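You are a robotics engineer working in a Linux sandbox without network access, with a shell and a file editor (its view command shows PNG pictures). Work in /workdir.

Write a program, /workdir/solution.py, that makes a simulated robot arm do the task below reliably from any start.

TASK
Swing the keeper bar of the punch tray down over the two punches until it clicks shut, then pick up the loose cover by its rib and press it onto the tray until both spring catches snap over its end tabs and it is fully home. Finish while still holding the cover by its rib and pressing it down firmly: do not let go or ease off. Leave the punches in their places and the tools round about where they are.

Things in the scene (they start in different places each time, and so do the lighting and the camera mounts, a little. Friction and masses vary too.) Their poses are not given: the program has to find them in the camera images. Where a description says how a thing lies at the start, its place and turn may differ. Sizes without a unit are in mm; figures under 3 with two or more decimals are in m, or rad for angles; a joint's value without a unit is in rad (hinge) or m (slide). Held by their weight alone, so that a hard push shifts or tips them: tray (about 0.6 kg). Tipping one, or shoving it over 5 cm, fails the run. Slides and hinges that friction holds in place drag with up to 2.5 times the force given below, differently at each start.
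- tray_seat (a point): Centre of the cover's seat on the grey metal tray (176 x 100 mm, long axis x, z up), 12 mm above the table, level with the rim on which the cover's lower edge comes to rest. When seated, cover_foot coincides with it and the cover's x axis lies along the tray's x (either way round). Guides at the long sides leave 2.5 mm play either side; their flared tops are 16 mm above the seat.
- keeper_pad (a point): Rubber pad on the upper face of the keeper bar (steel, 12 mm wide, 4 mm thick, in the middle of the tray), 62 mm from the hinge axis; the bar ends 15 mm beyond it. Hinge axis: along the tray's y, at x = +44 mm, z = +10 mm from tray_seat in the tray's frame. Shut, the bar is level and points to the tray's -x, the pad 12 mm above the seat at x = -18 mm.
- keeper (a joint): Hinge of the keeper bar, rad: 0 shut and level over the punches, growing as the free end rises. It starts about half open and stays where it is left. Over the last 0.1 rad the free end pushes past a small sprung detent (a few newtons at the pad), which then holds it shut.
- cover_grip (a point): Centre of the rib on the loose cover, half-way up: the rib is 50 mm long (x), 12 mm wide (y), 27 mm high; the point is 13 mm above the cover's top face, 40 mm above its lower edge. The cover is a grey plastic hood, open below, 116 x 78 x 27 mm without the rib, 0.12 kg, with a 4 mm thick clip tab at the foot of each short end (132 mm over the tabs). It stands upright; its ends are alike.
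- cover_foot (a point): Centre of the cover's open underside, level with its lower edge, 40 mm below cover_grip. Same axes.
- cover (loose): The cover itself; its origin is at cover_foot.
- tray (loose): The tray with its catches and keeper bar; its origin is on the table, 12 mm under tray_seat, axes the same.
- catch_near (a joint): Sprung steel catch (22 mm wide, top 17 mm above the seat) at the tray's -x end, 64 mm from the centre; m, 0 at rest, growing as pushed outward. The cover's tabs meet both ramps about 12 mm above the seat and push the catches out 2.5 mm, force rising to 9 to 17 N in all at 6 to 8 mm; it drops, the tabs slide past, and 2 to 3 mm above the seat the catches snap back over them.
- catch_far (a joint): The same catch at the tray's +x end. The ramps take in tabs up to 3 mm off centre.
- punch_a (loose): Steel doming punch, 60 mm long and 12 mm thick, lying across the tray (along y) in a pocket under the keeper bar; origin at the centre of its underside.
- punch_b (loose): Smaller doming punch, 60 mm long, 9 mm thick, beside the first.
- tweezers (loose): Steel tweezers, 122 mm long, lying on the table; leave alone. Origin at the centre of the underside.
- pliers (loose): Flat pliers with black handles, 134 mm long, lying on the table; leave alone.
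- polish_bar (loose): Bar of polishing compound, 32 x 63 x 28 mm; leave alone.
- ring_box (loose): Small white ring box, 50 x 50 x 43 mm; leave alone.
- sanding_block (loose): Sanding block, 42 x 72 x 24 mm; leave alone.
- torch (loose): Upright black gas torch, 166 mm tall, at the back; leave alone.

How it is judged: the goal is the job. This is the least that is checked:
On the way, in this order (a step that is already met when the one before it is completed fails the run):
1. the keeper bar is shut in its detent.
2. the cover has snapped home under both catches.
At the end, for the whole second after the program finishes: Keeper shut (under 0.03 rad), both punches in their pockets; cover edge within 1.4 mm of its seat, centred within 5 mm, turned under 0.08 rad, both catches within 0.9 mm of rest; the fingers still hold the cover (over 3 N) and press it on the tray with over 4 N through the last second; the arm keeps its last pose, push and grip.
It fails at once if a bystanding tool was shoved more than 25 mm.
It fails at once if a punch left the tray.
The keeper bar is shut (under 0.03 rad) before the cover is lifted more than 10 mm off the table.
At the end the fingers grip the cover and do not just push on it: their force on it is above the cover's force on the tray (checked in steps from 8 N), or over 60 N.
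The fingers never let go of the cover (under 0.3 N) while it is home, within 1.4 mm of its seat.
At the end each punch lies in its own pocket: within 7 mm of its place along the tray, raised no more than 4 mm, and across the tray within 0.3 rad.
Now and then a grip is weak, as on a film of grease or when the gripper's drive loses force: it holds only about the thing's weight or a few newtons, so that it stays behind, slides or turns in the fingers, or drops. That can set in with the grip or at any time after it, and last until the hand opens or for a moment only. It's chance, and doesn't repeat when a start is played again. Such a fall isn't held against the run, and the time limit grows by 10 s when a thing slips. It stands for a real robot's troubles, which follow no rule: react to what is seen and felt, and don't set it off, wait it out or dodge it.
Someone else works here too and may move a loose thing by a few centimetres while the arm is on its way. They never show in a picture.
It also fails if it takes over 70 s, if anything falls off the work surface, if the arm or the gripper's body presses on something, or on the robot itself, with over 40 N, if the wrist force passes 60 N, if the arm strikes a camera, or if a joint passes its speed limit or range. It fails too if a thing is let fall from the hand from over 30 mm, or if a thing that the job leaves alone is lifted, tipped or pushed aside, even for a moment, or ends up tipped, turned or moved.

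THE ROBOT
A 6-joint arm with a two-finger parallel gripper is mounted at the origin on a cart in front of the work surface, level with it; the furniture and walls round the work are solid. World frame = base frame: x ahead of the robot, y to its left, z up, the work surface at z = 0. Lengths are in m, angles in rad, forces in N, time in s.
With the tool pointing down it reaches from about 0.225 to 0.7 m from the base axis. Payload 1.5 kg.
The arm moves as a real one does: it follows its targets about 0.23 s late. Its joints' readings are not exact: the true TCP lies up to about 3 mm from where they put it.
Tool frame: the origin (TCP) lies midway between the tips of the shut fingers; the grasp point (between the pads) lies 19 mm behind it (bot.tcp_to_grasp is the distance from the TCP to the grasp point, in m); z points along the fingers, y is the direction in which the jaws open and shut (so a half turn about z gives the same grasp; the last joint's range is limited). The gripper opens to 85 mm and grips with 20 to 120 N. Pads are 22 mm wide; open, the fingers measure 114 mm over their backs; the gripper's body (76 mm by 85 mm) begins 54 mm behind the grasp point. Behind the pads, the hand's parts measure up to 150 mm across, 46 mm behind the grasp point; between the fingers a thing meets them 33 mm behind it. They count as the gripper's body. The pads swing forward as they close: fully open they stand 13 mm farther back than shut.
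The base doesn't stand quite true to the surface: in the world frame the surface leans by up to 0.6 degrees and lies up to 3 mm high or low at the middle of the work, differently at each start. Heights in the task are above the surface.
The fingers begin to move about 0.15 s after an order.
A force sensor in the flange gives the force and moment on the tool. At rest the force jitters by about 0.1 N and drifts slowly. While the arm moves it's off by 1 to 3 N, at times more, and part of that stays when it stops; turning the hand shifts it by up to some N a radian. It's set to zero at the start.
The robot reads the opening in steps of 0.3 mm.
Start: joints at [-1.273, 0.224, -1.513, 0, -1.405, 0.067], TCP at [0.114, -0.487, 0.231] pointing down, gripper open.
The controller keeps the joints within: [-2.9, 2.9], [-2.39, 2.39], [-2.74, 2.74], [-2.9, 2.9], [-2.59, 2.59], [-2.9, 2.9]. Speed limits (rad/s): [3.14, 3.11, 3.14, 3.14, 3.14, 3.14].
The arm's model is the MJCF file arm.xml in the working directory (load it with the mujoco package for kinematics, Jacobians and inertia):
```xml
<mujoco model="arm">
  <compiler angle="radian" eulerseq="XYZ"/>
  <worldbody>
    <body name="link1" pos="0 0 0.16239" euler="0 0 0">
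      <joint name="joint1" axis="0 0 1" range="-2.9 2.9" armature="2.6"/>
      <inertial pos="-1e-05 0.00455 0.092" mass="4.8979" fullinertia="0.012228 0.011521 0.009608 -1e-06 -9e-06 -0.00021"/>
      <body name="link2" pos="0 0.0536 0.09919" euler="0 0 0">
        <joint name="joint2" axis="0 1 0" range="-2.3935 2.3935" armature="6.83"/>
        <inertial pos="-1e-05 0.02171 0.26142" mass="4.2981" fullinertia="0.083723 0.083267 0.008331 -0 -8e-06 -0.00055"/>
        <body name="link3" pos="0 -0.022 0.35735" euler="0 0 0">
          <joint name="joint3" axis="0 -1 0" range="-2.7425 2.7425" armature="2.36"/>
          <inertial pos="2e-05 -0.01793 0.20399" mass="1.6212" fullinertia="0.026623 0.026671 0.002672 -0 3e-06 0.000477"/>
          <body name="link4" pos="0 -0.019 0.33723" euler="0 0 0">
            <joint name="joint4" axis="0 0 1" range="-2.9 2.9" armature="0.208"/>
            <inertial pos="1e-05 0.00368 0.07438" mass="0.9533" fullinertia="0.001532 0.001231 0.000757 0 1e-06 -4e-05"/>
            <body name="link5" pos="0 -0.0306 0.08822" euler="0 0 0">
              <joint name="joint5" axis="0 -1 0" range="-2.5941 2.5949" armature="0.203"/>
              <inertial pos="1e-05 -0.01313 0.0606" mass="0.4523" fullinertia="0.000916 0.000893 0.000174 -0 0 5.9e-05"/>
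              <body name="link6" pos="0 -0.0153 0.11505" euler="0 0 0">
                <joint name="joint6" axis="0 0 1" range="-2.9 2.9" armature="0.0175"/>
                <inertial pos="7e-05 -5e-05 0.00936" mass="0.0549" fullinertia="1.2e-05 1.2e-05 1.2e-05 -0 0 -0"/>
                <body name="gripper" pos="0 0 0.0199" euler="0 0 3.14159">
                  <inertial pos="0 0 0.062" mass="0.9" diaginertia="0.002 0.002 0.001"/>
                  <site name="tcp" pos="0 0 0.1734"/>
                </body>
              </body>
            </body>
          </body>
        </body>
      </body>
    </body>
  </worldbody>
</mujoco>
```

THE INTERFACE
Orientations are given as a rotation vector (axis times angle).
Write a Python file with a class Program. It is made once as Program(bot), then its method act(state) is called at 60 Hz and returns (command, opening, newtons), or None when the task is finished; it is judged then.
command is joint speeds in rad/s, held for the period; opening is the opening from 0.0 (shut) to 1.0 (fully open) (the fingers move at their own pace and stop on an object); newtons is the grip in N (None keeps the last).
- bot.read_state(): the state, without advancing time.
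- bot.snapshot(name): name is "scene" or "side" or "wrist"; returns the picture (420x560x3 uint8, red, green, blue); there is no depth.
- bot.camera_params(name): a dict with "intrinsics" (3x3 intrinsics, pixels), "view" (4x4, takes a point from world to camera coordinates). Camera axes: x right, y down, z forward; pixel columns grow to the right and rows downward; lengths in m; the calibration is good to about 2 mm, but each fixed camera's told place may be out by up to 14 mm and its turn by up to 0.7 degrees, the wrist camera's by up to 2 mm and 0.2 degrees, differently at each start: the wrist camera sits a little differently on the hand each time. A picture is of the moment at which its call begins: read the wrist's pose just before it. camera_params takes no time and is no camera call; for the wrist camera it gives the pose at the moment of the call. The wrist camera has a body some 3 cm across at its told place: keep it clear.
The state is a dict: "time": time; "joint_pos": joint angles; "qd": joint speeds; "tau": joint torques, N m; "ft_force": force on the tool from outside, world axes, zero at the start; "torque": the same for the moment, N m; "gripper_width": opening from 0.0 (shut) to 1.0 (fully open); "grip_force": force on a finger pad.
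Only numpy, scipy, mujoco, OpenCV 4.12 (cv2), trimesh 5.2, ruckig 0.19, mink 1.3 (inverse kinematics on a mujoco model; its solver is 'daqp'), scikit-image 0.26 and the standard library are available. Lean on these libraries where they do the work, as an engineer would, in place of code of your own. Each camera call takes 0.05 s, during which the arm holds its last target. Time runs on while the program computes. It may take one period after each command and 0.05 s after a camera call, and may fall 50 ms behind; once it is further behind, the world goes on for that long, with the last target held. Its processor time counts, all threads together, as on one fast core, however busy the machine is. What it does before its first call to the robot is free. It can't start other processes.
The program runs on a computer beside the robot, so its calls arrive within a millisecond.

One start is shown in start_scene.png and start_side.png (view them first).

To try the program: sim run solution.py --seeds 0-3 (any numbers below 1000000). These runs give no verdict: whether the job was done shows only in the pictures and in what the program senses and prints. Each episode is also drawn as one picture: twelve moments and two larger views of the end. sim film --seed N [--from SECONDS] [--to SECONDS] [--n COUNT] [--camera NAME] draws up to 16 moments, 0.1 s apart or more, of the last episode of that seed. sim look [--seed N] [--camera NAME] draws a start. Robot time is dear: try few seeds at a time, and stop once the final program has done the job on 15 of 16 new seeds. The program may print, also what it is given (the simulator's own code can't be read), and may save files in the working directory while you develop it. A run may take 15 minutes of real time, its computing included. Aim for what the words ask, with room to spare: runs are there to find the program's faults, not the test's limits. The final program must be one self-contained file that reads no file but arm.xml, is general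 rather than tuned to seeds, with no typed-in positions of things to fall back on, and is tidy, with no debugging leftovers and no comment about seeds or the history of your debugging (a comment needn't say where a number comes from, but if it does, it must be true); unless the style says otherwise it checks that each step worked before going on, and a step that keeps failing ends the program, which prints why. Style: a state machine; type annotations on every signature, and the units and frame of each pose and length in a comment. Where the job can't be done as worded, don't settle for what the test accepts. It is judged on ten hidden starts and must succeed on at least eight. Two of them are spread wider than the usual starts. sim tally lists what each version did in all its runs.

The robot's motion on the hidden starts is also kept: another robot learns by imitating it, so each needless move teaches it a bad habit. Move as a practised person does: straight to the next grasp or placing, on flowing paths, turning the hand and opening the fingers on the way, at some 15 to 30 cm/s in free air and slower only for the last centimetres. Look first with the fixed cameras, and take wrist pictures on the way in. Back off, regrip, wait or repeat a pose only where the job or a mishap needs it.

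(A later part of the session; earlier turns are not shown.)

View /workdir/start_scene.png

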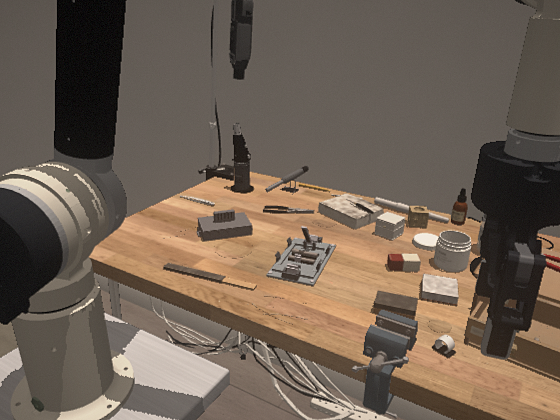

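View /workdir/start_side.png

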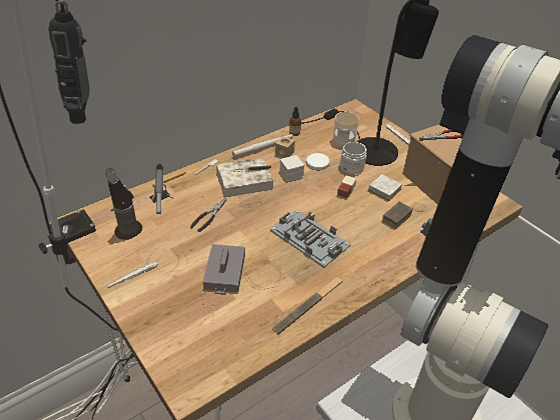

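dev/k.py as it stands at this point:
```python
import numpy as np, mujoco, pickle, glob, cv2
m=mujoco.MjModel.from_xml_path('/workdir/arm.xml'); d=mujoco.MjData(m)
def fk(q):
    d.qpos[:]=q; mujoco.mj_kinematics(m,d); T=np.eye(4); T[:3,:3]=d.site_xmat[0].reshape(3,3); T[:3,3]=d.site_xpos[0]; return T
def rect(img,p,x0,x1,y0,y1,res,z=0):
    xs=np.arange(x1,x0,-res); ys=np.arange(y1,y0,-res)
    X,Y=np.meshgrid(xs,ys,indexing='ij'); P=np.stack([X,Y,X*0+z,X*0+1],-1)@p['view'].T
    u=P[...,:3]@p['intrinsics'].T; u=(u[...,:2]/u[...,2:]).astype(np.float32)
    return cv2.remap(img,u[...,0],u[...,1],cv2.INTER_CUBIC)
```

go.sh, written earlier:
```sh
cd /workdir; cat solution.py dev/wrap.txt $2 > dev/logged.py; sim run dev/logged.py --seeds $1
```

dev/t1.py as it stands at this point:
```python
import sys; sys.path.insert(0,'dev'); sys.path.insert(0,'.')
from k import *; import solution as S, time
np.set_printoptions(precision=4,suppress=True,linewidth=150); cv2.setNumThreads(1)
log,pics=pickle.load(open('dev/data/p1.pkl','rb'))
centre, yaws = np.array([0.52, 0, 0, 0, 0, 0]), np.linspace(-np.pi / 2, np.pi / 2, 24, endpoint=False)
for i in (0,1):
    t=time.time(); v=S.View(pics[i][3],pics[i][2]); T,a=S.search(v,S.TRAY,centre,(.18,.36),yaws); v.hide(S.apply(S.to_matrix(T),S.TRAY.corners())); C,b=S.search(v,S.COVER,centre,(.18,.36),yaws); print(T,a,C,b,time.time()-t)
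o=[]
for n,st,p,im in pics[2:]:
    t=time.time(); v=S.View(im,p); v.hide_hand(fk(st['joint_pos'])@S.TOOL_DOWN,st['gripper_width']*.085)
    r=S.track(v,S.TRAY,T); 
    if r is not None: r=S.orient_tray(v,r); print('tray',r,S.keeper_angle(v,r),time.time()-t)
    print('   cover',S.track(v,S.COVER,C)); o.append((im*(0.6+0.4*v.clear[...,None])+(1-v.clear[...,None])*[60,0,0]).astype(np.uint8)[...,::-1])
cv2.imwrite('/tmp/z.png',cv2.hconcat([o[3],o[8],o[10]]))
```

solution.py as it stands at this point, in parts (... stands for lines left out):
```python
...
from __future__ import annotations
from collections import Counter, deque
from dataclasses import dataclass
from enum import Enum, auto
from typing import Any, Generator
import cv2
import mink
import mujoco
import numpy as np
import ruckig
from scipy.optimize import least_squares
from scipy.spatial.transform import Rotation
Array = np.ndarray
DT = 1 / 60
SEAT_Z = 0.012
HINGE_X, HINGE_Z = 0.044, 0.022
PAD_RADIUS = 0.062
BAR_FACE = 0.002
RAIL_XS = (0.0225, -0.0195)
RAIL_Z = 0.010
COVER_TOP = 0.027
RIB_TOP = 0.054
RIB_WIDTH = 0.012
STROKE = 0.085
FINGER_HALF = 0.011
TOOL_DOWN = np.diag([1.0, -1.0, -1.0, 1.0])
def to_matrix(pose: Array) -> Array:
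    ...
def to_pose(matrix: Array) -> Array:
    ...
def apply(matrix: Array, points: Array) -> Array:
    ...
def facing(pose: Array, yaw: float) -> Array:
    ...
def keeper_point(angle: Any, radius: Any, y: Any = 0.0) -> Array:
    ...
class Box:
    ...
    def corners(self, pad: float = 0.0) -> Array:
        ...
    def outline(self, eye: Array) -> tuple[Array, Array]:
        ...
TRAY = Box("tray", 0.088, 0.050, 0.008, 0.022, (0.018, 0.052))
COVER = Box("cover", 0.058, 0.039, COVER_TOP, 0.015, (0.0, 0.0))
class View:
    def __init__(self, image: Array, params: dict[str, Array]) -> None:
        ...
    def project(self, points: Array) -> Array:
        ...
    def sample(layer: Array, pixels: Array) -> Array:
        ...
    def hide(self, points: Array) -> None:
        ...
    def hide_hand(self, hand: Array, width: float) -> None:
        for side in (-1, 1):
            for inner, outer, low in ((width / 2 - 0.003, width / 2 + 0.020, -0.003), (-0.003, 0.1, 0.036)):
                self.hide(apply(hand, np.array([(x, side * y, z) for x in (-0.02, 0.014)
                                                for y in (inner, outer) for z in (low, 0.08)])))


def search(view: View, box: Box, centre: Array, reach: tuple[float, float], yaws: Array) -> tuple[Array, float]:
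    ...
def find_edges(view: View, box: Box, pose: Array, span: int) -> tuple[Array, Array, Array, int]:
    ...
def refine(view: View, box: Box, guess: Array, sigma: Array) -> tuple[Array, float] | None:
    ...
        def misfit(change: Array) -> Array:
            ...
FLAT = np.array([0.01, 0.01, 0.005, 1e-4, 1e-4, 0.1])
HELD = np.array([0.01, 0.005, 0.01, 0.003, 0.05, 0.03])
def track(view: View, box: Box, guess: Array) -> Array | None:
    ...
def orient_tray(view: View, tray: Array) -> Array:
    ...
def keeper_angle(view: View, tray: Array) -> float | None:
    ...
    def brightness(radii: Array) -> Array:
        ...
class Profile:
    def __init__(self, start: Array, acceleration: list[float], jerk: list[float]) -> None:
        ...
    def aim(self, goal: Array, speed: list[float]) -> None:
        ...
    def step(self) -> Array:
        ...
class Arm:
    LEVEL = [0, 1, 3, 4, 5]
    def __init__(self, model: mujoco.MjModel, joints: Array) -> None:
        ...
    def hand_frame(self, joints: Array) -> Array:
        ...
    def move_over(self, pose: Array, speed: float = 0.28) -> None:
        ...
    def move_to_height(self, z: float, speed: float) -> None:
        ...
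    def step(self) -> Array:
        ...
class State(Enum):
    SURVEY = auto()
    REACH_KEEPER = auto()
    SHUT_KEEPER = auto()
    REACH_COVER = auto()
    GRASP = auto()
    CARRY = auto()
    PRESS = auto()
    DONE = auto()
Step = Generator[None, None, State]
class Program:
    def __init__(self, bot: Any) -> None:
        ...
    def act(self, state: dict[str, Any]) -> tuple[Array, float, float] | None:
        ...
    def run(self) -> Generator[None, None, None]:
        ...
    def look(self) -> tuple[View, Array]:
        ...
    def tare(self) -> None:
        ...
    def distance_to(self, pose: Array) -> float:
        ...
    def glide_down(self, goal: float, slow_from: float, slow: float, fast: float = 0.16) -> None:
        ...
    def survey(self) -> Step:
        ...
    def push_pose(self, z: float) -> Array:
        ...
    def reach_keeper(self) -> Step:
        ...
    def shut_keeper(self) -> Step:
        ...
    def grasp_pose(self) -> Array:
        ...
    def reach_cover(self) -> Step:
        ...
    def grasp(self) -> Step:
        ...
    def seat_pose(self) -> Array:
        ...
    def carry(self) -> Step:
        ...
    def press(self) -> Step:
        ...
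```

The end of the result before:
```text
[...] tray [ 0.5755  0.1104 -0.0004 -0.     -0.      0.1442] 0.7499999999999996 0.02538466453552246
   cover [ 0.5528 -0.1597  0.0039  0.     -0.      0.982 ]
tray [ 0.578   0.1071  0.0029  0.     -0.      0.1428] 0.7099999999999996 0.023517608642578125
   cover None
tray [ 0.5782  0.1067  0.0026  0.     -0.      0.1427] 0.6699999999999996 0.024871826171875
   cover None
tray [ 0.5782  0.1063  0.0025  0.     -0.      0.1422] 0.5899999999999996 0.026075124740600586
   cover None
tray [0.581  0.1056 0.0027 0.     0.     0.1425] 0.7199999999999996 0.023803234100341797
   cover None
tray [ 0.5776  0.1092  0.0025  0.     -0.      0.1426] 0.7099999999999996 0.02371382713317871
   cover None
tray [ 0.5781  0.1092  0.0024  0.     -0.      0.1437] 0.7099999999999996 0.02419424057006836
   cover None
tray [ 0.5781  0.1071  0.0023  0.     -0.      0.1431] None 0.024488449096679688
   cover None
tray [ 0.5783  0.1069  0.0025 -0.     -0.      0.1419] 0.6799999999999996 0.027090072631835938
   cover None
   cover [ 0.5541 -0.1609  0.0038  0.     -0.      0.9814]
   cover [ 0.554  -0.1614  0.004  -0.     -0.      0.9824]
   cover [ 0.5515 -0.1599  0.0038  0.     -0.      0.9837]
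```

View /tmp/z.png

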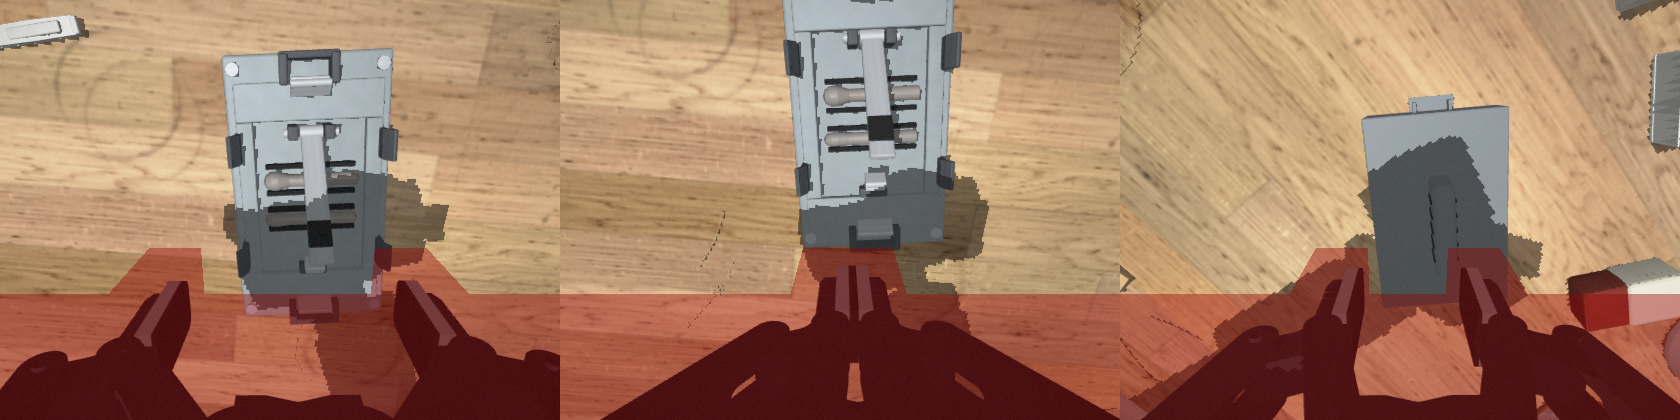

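```bash
cd /workdir; sed -i 's/width \/ 2 + 0.020, -0.003), (-0.003, 0.1, 0.036))/width \/ 2 + 0.020, 0.0), (-0.003, 0.1, 0.042))/; s/for x in (-0.02, 0.014)/for x in (-0.02, 0.012)/' solution.py; sh dev/go.sh 0
```

```text
seed 0: ran (16.07 s)
  peaks (forces smoothed over 0.04 s; joint_speed as a share of its limit): {'wrist_N': 26.08, 'joint_speed': 0.46}
  printed:
     0.00 s SURVEY
    survey [0.565  0.117  0.     0.     0.     0.1309] 0.6530721783638 [ 0.532  -0.138   0.      0.      0.      1.0472] 0.7468551397323608
     0.07 s REACH_KEEPER
    2.7 tray [ 0.5764  0.1084  0.0021 -0.     -0.      0.1439] 0.7299999999999996
    3.0667 tray [ 0.5775  0.1064  0.0034  0.     -0.      0.1424] 0.6699999999999996
     3.27 s SHUT_KEEPER
    3.4333 tray [ 0.578   0.1061  0.003   0.     -0.      0.1428] None
    3.8 tray [ 0.578   0.1059  0.0027 -0.     -0.      0.1426] None
    touch 0.001412810075191083 -0.003687519597231695 [-3.214  -0.7165 10.3557]
     5.42 s REACH_COVER
    6.05 tray [ 0.5774  0.1059  0.0027  0.     -0.      0.1428] 0.049999999999999906
    6.7167 cover None [ 0.558  -0.0299  0.097  -0.0021 -0.003   0.6412]
    7.0833 cover [ 0.5541 -0.1618  0.004   0.     -0.      0.9818] [ 0.5488 -0.1119  0.0978 -0.0053 -0.003   0.9301]
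    7.45 cover [ 0.5542 -0.1616  0.0041 -0.     -0.      0.9823] [ 0.5473 -0.1441  0.0976 -0.0056 -0.0021  1.0311]
    7.8167 cover [ 0.5541 -0.1616  0.0041  0.     -0.      0.9823] [ 0.5502 -0.1558  0.0908  0.0028  0.0009  1.0045]
     8.50 s GRASP
    grip 0.010287587822014053 78.66645097732544 [ 0.6334 -9.0492  3.3863]
    held [-0.0003  0.0008 -0.0311  0.0019  0.0006 -0.0001]
     8.88 s CARRY
    9.3333 held [-0.0004 -0.0017 -0.0313  0.0019 -0.0053  0.0017] 1.0
    9.3333 tray None
    9.7 held [-0.0004 -0.0017 -0.0313  0.0019 -0.004   0.0014] 1.0
    9.7 tray None
    10.05 held [-0.0004 -0.0017 -0.0313  0.0019 -0.0043  0.0014] 1.0
    10.05 tray None
    10.4167 held [-0.0004 -0.0017 -0.0313  0.002  -0.0046  0.0009] 0.9130434782608695
    10.4167 tray [0.5769 0.1058 0.0028 0.     0.     0.1447]
    10.7833 tray [ 0.5773  0.1056  0.0033  0.     -0.      0.1437]
    11.15 held [-0.0004 -0.0017 -0.0312  0.002  -0.0073  0.0006] 0.7246376811594203
    11.15 tray [0.5774 0.1059 0.003  0.     0.     0.1425]
    11.5167 tray [0.5774 0.1058 0.0029 0.     0.     0.1439]
    11.58 s PRESS
    end 0.0026635338935695613 -0.0010349362838525944 [-5.7717 -1.1289 27.7715]
    dev/data/run_1799219138259539936.pkl
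seed 0 drawn, picture: /workdir/pics/film_3_0.png
1 run
```

View /workdir/pics/film_3_0.png

```bash
cd /workdir; cat > dev/show.py <<'E'
import sys; sys.path.insert(0,'dev')
from k import *
np.set_printoptions(precision=1,suppress=True,linewidth=170)
f=sorted(glob.glob('dev/data/run_*'))[int(sys.argv[1])]
log,pics=pickle.load(open(f,'rb'))
if len(sys.argv)>2:
  for l in [l for l in log if float(sys.argv[2])<=l['st']['time']<=float(sys.argv[3])][::int(sys.argv[4])]:
    s=l['st']; print('%.2f'%s['time'],l['state'][:9],l['tgt'][:3]*1e3,l['hand']*1e3,l['f'],np.round(s['torque']*100),'%.1f %.1f'%(s['gripper_width']*85,s['grip_force']))
else:
  im=[]
  for n,st,p,i in pics:
    i=i[...,::-1].copy(); cv2.putText(i,'%.2f'%st['time'],(5,20),0,.7,(0,0,255),2); im.append(i)
  while len(im)%4: im.append(im[0]*0)
  z=cv2.vconcat([cv2.hconcat(im[i:i+4]) for i in range(0,len(im),4)]); cv2.imwrite('/tmp/z.png',cv2.resize(z,None,fx=.8,fy=.8,interpolation=cv2.INTER_AREA))
  print('cpu',np.sort([l['cpu'] for l in log])[::-1][:20]*1e3,np.median([l['cpu'] for l in log]))
E
python dev/show.py -1; python dev/show.py -1 3.8 6.0 3; python dev/show.py -1 8.3 9.2 3;  python dev/show.py -1 11.5 16 5
```

View /tmp/z.png

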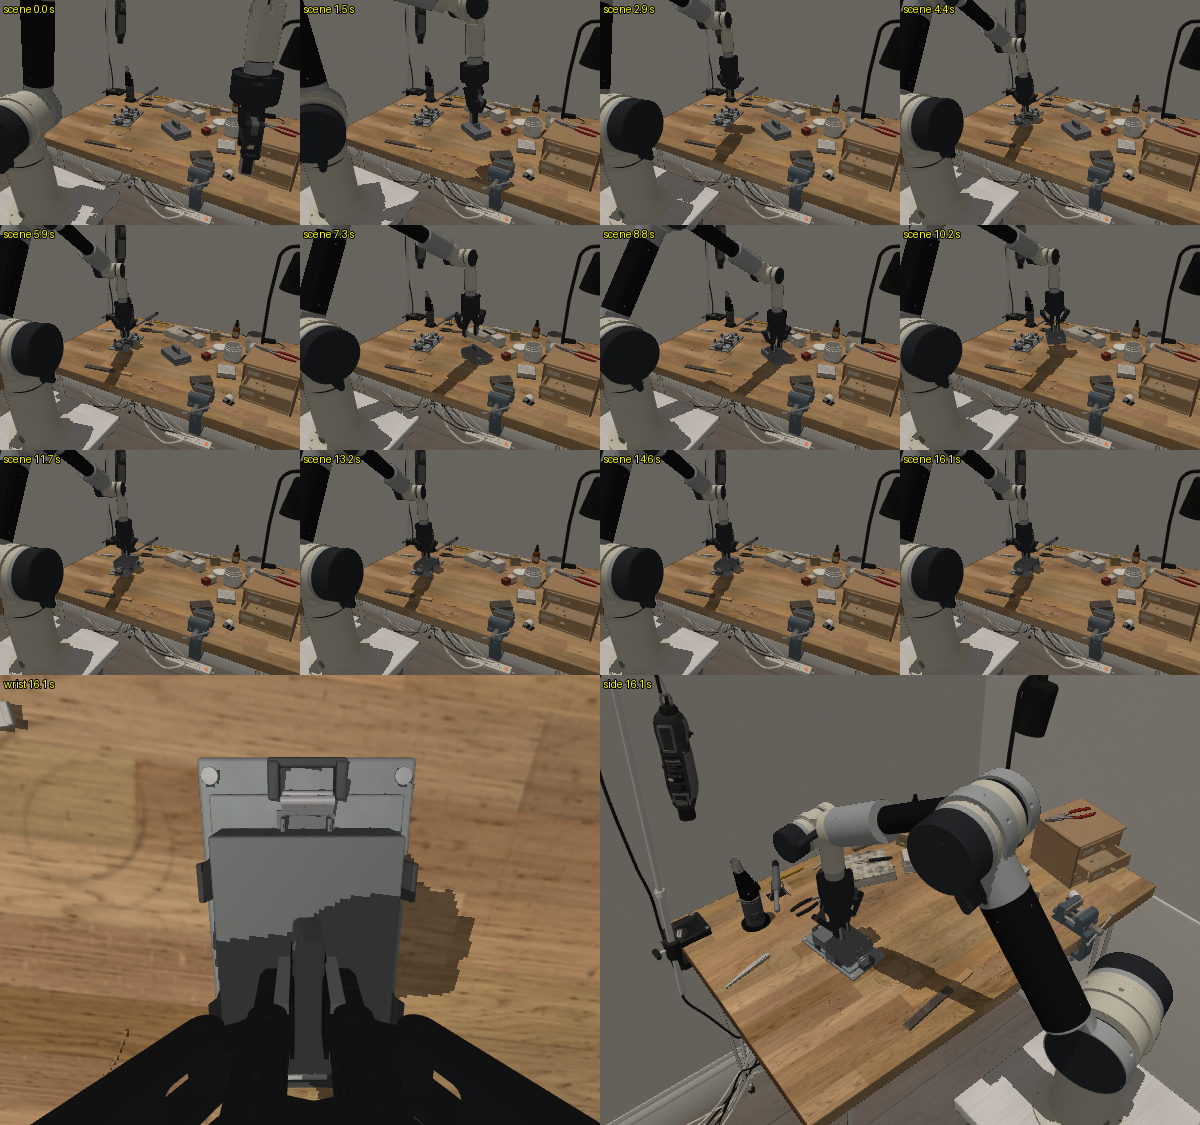

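```text
cpu [47.7 34.2 33.9 33.  31.8 31.3 30.8 30.7 30.3 30.3 29.3 29.  28.5 27.9 27.6 27.1 24.5  2.8  1.6  1.6] 0.0
3.80 SHUT_KEEP [588.7 107.5  70.6] [591.9 108.3 101.3   0.8  -7.5 140.7] [ 0.1 -1.2  1.1] [-23.  40.  10.] 0.0 0.0
3.90 SHUT_KEEP [587.1 107.3  64.6] [590.7 108.   88.6   0.5  -3.7 141.8] [ 0.2 -1.2 -0.8] [-24.  40.   9.] 0.0 0.0
3.95 SHUT_KEEP [584.7 107.   58.6] [590.  107.8  83.    0.3  -1.8 142. ] [-0.9 -0.3 -0.9] [-24.  41.  10.] 0.0 0.0
4.00 SHUT_KEEP [581.7 106.6  52.8] [589.5 107.7  78.1   0.2  -1.4 142.2] [-1.1 -0.3  0.3] [-23.  40.  11.] 0.0 0.0
4.05 SHUT_KEEP [578.3 106.3  47.8] [588.9 107.6  73.2   0.3  -1.9 142.2] [-0.4 -0.5  0.5] [-23.  39.  10.] 0.0 0.0
4.10 SHUT_KEEP [574.8 105.9  43.4] [587.7 107.3  68.1   0.3  -2.2 142.2] [ 0.2 -1.6  0.3] [-24.  37.  12.] 0.0 0.0
4.15 SHUT_KEEP [571.7 105.5  39.3] [585.6 107.1  62.8   0.3  -2.  142.8] [-0.  -2.1  1.2] [-23.  41.  10.] 0.0 0.4
4.20 SHUT_KEEP [569.3 105.2  36.3] [583.  106.9  57.4   0.2  -1.4 143.4] [ 0.1 -1.8  1.7] [-25.  43.  10.] 0.0 0.4
4.25 SHUT_KEEP [567.8 104.8  34.2] [579.9 106.5  51.9   0.1  -0.2 144.1] [ 0.1 -1.9  1.5] [-28.  28.  10.] 0.0 0.4
4.30 SHUT_KEEP [567.2 104.5  32.2] [576.9 106.2  46.6   0.    0.7 144.8] [ 0.9 -0.8  0.5] [-21.  21.  10.] 0.0 0.4
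4.35 SHUT_KEEP [567.1 104.4  30.4] [573.8 105.8  41.8  -0.2   2.5 144.4] [ 0.2 -1.  -0. ] [-23.  25.   9.] 0.0 0.4
4.40 SHUT_KEEP [567.1 104.4  29.7] [571.2 105.3  37.8  -0.3   4.1 144.2] [-0.8 -0.2  0.3] [-20.  27.  11.] 0.0 0.3
4.45 SHUT_KEEP [567.1 104.4  30. ] [569.8 105.1  35.   -0.3   3.6 144. ] [ 1.4 -0.   2.5] [-17.  14.   9.] -0.0 1.8
4.50 SHUT_KEEP [567.1 104.4  30.2] [568.9 104.9  33.   -0.2   2.8 143.7] [ 0.9 -0.3  0.9] [-19.  17.  10.] 0.0 0.6
4.55 SHUT_KEEP [567.1 104.4  29.8] [568.2 104.7  31.6  -0.2   2.7 143.4] [ 0.9 -0.   0.8] [-18.  20.  10.] 0.0 0.6
4.60 SHUT_KEEP [567.1 104.4  29.4] [567.6 104.6  30.6  -0.2   2.9 143.3] [ 0.2 -0.5  0.3] [-24.  38.  10.] 0.0 0.1
4.65 SHUT_KEEP [567.1 104.4  29. ] [567.1 104.5  30.   -0.2   3.  143.1] [-0.3 -0.5 -0.1] [-23.  41.  10.] 0.0 0.0
4.70 SHUT_KEEP [567.1 104.4  28.6] [567.1 104.5  29.9  -0.1   2.  143.1] [-0.8 -0.8  0.3] [-24.  41.  10.] 0.0 0.0
4.75 SHUT_KEEP [567.1 104.4  28.2] [567.3 104.5  29.9   0.    0.8 143. ] [-0.4 -1.1  0.4] [-24.  40.   9.] 0.0 0.0
4.80 SHUT_KEEP [567.1 104.4  27.8] [567.4 104.6  29.8   0.1  -0.  142.9] [-0.5 -0.7 -0.2] [-23.  41.  11.] 0.0 0.0
4.85 SHUT_KEEP [567.1 104.4  27.4] [567.5 104.6  29.7   0.2  -0.6 142.9] [-0.5 -1.  -0.1] [-24.  41.  10.] 0.0 0.0
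4.90 SHUT_KEEP [567.1 104.4  27. ] [567.6 104.6  29.5   0.2  -1.2 142.8] [-0.4 -0.7 -0. ] [-24.  39.  11.] 0.0 0.0
4.95 SHUT_KEEP [567.1 104.4  26.6] [567.6 104.6  29.4   0.2  -1.4 142.8] [-0.8 -0.5  0.6] [-23.  49.  10.] 0.0 0.3
5.00 SHUT_KEEP [567.1 104.4  26.2] [567.7 104.6  29.3   0.3  -1.8 142.7] [-1.1 -0.7  0.6] [-25.  53.   9.] 0.0 0.3
5.05 SHUT_KEEP [567.1 104.4  25.8] [567.8 104.6  29.2   0.3  -2.3 142.7] [-1.2 -0.9  0.6] [-26.  51.  11.] 0.0 0.3
5.10 SHUT_KEEP [567.1 104.4  25.4] [567.9 104.7  29.1   0.4  -3.  142.7] [-1.1 -1.   0.5] [-26.  51.  11.] 0.0 0.3
5.15 SHUT_KEEP [567.1 104.4  25. ] [568.1 104.7  29.    0.4  -3.6 142.7] [-1.5 -1.1  0.4] [-27.  53.  10.] 0.0 0.3
5.20 SHUT_KEEP [567.1 104.4  24.6] [568.2 104.7  29.    0.5  -4.2 142.7] [-1.3 -1.1  0.4] [-27.  51.   9.] 0.0 0.3
5.25 SHUT_KEEP [567.1 104.4  24.2] [568.3 104.8  28.9   0.6  -4.8 142.6] [-1.3 -1.5  0.9] [-26.  53.  10.] 0.0 0.3
5.30 SHUT_KEEP [567.1 104.4  23.8] [568.5 104.8  28.8   0.6  -5.3 142.7] [-1.3 -1.   0.9] [-27.  62.  11.] 0.0 0.6
5.35 SHUT_KEEP [567.1 104.4  23.4] [568.5 104.8  28.6   0.6  -5.3 142.6] [-2.  -0.9  3.6] [-27.  70.  11.] 0.0 1.9
5.40 SHUT_KEEP [567.1 104.4  23. ] [568.5 104.8  28.3   0.5  -5.1 142.7] [-2.8 -0.7  8.7] [-25.  84.  11.] 0.0 4.9
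5.45 REACH_COV [567.1 104.4  22.8] [568.5 104.8  28.    0.5  -4.9 142.7] [-3.6 -1.  13.8] [-26.  97.  10.] 0.0 7.2
5.50 REACH_COV [567.1 104.4  23.6] [568.5 104.8  27.9   0.5  -4.9 142.7] [-4.4 -1.2 16. ] [-26. 111.  12.] 0.0 8.2
5.55 REACH_COV [567.1 104.4  26.2] [568.5 104.8  27.8   0.5  -4.9 142.7] [-4.9 -1.4 17.5] [-29. 120.  11.] 0.0 8.8
5.60 REACH_COV [567.1 104.4  30.8] [568.5 104.8  27.8   0.5  -4.8 142.7] [-5.2 -1.5 17.9] [-28. 124.  12.] 0.0 9.0
5.65 REACH_COV [567.1 104.4  37.4] [568.5 104.8  27.8   0.5  -4.8 142.7] [-5.3 -1.2 18.2] [-29. 124.  11.] 0.0 9.0
5.70 REACH_COV [567.1 104.3  45.9] [568.5 104.8  27.8   0.5  -4.8 142.7] [-5.2 -1.2 18.1] [-28. 124.  11.] 0.0 9.0
5.75 REACH_COV [567.  103.7  55.6] [568.4 104.8  27.9   0.5  -4.8 142.7] [-3.6 -1.2 15.6] [-22.  74.  10.] 0.0 7.2
5.80 REACH_COV [566.9 102.1  65.6] [567.9 104.7  29.1   0.5  -3.7 142.7] [ 1.5 -0.7  0.8] [-23.  40.  11.] 0.0 0.0
5.85 REACH_COV [566.6  99.1  75. ] [565.5 104.1  32.1  -0.2   3.1 142.6] [ 0.2 -1.1 -1.4] [-24.  41.  10.] 3.6 0.0
5.90 REACH_COV [566.2  94.2  82.8] [563.5 103.6  37.8  -0.7   8.5 143.3] [-0.9 -2.2 -0.5] [-25.  44.  11.] 10.9 0.0
5.95 REACH_COV [565.6  87.7  88.7] [563.6 103.6  46.4  -0.6   8.2 149.5] [ 0.7 -0.6 -0.1] [-24.  42.  10.] 18.2 0.0
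6.00 REACH_COV [564.9  79.4  92.6] [564.7 103.4  56.2  -0.3   4.5 158.8] [0.7 0.4 0.7] [-20.  39.  10.] 25.7 0.0
8.30 REACH_COV [ 554.1 -161.6   35. ] [ 555.3 -161.7   47.3   -1.9   -0.8  982.9] [ 1.2 -9.  -0.1] [-51.  37.  17.] 42.4 0.0
8.35 REACH_COV [ 554.1 -161.6   34.3] [ 555.1 -161.7   44.1   -1.6   -0.7  982.7] [  0.6 -10.1   0.6] [-53.  36.  17.] 42.4 0.0
8.40 REACH_COV [ 554.1 -161.6   34.1] [ 554.9 -161.7   41.5   -1.3   -0.6  982.6] [ 0.5 -9.1  0.4] [-50.  36.  17.] 42.4 0.0
8.45 REACH_COV [ 554.1 -161.6   34.1] [ 554.8 -161.7   39.4   -1.2   -0.5  982.5] [ 0.3 -9.1  0.3] [-49.  36.  18.] 42.4 0.0
8.50 GRASP [ 554.1 -161.6   34.1] [ 554.8 -161.7   37.9   -1.1   -0.5  982.4] [ 1.  -8.9  0.2] [-51.  36.  17.] 42.4 0.0
8.55 GRASP [ 554.1 -161.6   34.1] [ 554.7 -161.7   36.8   -1.1   -0.5  982.3] [ 0.8 -8.7 -0.2] [-50.  35.  17.] 42.4 0.0
8.60 GRASP [ 554.1 -161.6   34.1] [ 554.7 -161.7   36.2   -1.2   -0.6  982.3] [ 0.9 -8.8 -0.1] [-52.  36.  17.] 42.4 0.0
8.65 GRASP [ 554.1 -161.6   34.1] [ 554.7 -161.7   35.7   -1.3   -0.6  982.3] [ 0.9 -9.4 -0.4] [-52.  35.  19.] 42.4 0.0
8.70 GRASP [ 554.1 -161.6   34.1] [ 554.7 -161.7   35.5   -1.4   -0.6  982.3] [ 0.8 -9.  -0.1] [-52.  37.  18.] 36.6 0.0
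8.75 GRASP [ 554.1 -161.6   34.1] [ 554.7 -161.7   35.3   -1.5   -0.7  982.3] [ 1.  -8.9  0.1] [-51.  35.  16.] 29.3 0.0
8.80 GRASP [ 554.1 -161.6   34.1] [ 554.7 -161.7   35.2   -1.5   -0.7  982.3] [ 1.  -8.9  0. ] [-51.  36.  16.] 21.8 0.0
8.85 GRASP [ 554.1 -161.6   34.1] [ 554.7 -161.7   35.1   -1.4   -0.6  982.3] [ 1.2 -9.3 -0.3] [-59.  29.  17.] 14.2 0.1
8.90 CARRY [ 554.1 -161.6   34.2] [ 554.8 -161.8   35.3   -1.9   -0.5  982.5] [ 1.1 -8.3  8.6] [-12.  48.  15.] 10.3 81.2
8.95 CARRY [ 554.1 -161.6   34.9] [ 554.8 -161.8   35.3   -1.9   -0.5  982.4] [ 0.9 -6.7 11.3] [-7. 38. 17.] 10.3 81.1
9.00 CARRY [ 554.1 -161.6   37.3] [ 554.8 -161.8   35.2   -1.9   -0.5  982.5] [ 1.  -6.8 11.5] [-8. 37. 16.] 10.3 81.1
9.05 CARRY [ 554.1 -161.6   41.6] [ 554.8 -161.8   35.2   -1.9   -0.5  982.5] [ 1.2 -6.9 11.4] [-8. 38. 17.] 10.3 81.1
9.10 CARRY [ 554.1 -161.6   47.9] [ 554.8 -161.8   35.3   -1.9   -0.5  982.5] [ 1.  -6.6 11.5] [-7. 38. 17.] 10.3 81.1
9.15 CARRY [ 554.1 -161.6   56. ] [ 554.8 -161.8   35.2   -1.9   -0.5  982.5] [ 1.1 -6.8 11.4] [-8. 38. 16.] 10.3 81.1
9.20 CARRY [ 554.1 -161.6   64.9] [ 554.5 -161.8   35.3   -1.4   -0.3  982.4] [ 1.7 -8.8  0.9] [-54.  29.  15.] 10.3 79.1
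11.50 CARRY [577.6 107.6  61.2] [579.2 107.2  69.1   0.1  -3.5 142.2] [-0.5 -0.7 -2.7] [-23.  40.  10.] 10.3 79.1
11.63 PRESS [577.6 107.5  60.5] [578.4 107.5  64.5  -0.1  -1.8 142. ] [-0.3 -0.   1. ] [-23.  41.  10.] 10.3 79.1
11.72 PRESS [577.6 107.5  59.9] [578.4 107.6  63.2  -0.   -1.9 142.1] [ 0.1 -0.   0.6] [-23.  39.  10.] 10.3 79.1
11.80 PRESS [577.6 107.5  59.2] [578.3 107.6  62.3  -0.1  -1.9 142.1] [0.6 0.1 0.8] [-23.  38.  10.] 10.3 79.1
11.88 PRESS [577.6 107.5  58.5] [578.2 107.6  61.4  -0.1  -1.6 142.1] [-0.6 -0.1  1.1] [-25.  50.  10.] 10.3 79.2
11.97 PRESS [577.6 107.5  57.9] [577.9 107.5  60.6  -0.2  -0.7 142.1] [-1.1  0.   1.8] [-28.  70.  12.] 10.3 79.3
12.05 PRESS [577.6 107.5  57.2] [577.8 107.5  59.9  -0.2  -0.7 142.1] [-1.6 -0.2  2.4] [-29.  68.  10.] 10.3 79.3
12.13 PRESS [577.6 107.5  56.5] [578.1 107.6  59.5  -0.1  -1.3 142.1] [-1.9 -0.2  4.8] [-30.  76.  10.] 10.3 79.6
12.22 PRESS [577.6 107.5  55.9] [578.3 107.6  59.   -0.1  -1.9 142.1] [-2.  -0.1  6.4] [-29.  72.   9.] 10.3 79.7
12.30 PRESS [577.6 107.5  55.2] [578.5 107.7  58.5  -0.   -2.7 142.7] [-1.9  0.1  7.6] [-29.  69.  11.] 10.3 80.0
12.38 PRESS [577.6 107.5  54.5] [578.6 107.7  57.9  -0.   -2.8 142.7] [-2.1  0.4  8.7] [-27.  74.  10.] 10.3 80.0
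12.47 PRESS [577.6 107.5  53.9] [578.7 107.7  57.4   0.   -3.  142.7] [-2.4  0.3 10. ] [-29.  77.  10.] 10.3 80.2
12.55 PRESS [577.6 107.5  53.2] [578.8 107.7  56.9   0.   -3.2 142.7] [-2.2  0.3 11.2] [-30.  79.  10.] 10.3 80.4
12.63 PRESS [577.6 107.5  52.5] [578.8 107.7  56.3   0.1  -3.5 142.7] [-2.8  0.1 10.5] [-29.  61.  10.] 10.3 80.4
12.72 PRESS [577.6 107.5  51.9] [578.7 107.7  55.4   0.1  -3.2 142.7] [-3.  -0.1  8.3] [-26.  68.  10.] 10.3 80.1
12.80 PRESS [577.6 107.5  51.2] [578.3 107.6  54.1  -0.   -2.  142.7] [-1.2  0.6  3.9] [-23.  61.   9.] 10.3 79.8
12.88 PRESS [577.6 107.5  50.5] [578.1 107.6  52.9  -0.1  -1.6 143. ] [-0.7  0.2  3.6] [-25.  54.   8.] 10.3 79.7
12.97 PRESS [577.6 107.5  49.9] [578.1 107.6  52.2  -0.1  -1.5 143.2] [-0.5 -0.2  3.3] [-25.  51.   8.] 10.3 79.6
13.05 PRESS [577.6 107.5  49.2] [577.9 107.5  51.3  -0.1  -1.  143.3] [-0.2 -0.  -0.2] [-22.  41.  11.] 10.3 79.1
13.13 PRESS [577.6 107.5  48.5] [577.3 107.4  49.9  -0.3   0.6 143.3] [-0.6 -0.1 -2.2] [-24.  27.  11.] 10.3 78.8
13.22 PRESS [577.6 107.5  47.9] [577.6 107.5  49.6  -0.2  -0.2 143.4] [0.1 0.3 0.9] [-23.  40.  10.] 10.3 79.0
13.30 PRESS [577.6 107.5  47.2] [577.9 107.5  49.5  -0.1  -1.1 143.4] [-0.  -0.2  0.4] [-23.  39.  11.] 10.3 79.1
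13.38 PRESS [577.6 107.5  46.5] [578.1 107.6  49.1  -0.1  -1.5 143.5] [-0.1  0.1  1.7] [-23.  49.  10.] 10.3 79.4
13.47 PRESS [577.6 107.5  45.9] [578.2 107.6  48.9  -0.1  -1.8 143.5] [-0.9 -0.6  7. ] [-28.  71.  14.] 10.3 80.1
13.55 PRESS [577.6 107.5  45.2] [578.4 107.6  48.8  -0.1  -2.1 143.5] [-1.8 -1.  10.9] [-21.  95.  14.] 10.3 80.7
13.63 PRESS [577.6 107.5  44.5] [578.4 107.6  48.7  -0.1  -2.1 143.5] [-3.3 -1.3 16. ] [-24. 125.  15.] 10.3 81.4
13.72 PRESS [577.6 107.5  43.9] [578.5 107.7  48.7  -0.1  -2.5 143.5] [-4.3 -1.  20.2] [-16. 140.  10.] 10.3 81.9
13.80 PRESS [577.6 107.5  44.3] [578.7 107.7  48.7  -0.   -3.  143.5] [-5.3 -0.9 24.7] [-18. 164.  12.] 10.3 82.5
13.88 PRESS [577.6 107.5  45. ] [578.8 107.7  48.7  -0.   -3.3 143.5] [-5.9 -1.  27.4] [-19. 174.  11.] 10.3 82.8
13.97 PRESS [577.6 107.5  45. ] [578.8 107.7  48.7  -0.   -3.4 143.5] [-6.  -0.9 27.5] [-20. 174.  11.] 10.3 82.8
14.05 PRESS [577.6 107.5  45. ] [578.8 107.7  48.7  -0.   -3.4 143.5] [-6.1 -0.8 27.6] [-21. 174.  13.] 10.3 82.8
14.13 PRESS [577.6 107.5  45. ] [578.8 107.7  48.7  -0.   -3.4 143.5] [-5.7 -1.1 27.5] [-20. 174.  10.] 10.3 82.8
14.22 PRESS [577.6 107.5  45. ] [578.8 107.7  48.7  -0.   -3.4 143.5] [-5.8 -0.9 27.5] [-20. 174.  11.] 10.3 82.8
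14.30 PRESS [577.6 107.5  45. ] [578.8 107.7  48.7  -0.   -3.4 143.5] [-5.9 -0.8 27.5] [-20. 174.  12.] 10.3 82.8
14.38 PRESS [577.6 107.5  45. ] [578.8 107.7  48.7  -0.   -3.4 143.5] [-6.  -0.9 27.4] [-19. 174.  10.] 10.3 82.8
14.47 PRESS [577.6 107.5  45. ] [578.8 107.7  48.7  -0.   -3.4 143.5] [-6.  -1.  27.6] [-20. 175.  11.] 10.3 82.8
14.55 PRESS [577.6 107.5  45. ] [578.8 107.7  48.7  -0.   -3.4 143.5] [-5.8 -0.9 27.7] [-20. 174.  12.] 10.3 82.8
14.63 PRESS [577.6 107.5  45. ] [578.8 107.7  48.7  -0.   -3.4 143.5] [-5.9 -1.1 27.6] [-20. 174.  10.] 10.3 82.8
14.72 DONE [577.6 107.5  45. ] [578.8 107.7  48.7  -0.   -3.4 143.5] [-5.8 -1.1 27.8] [-19. 175.  12.] 10.3 82.8
```

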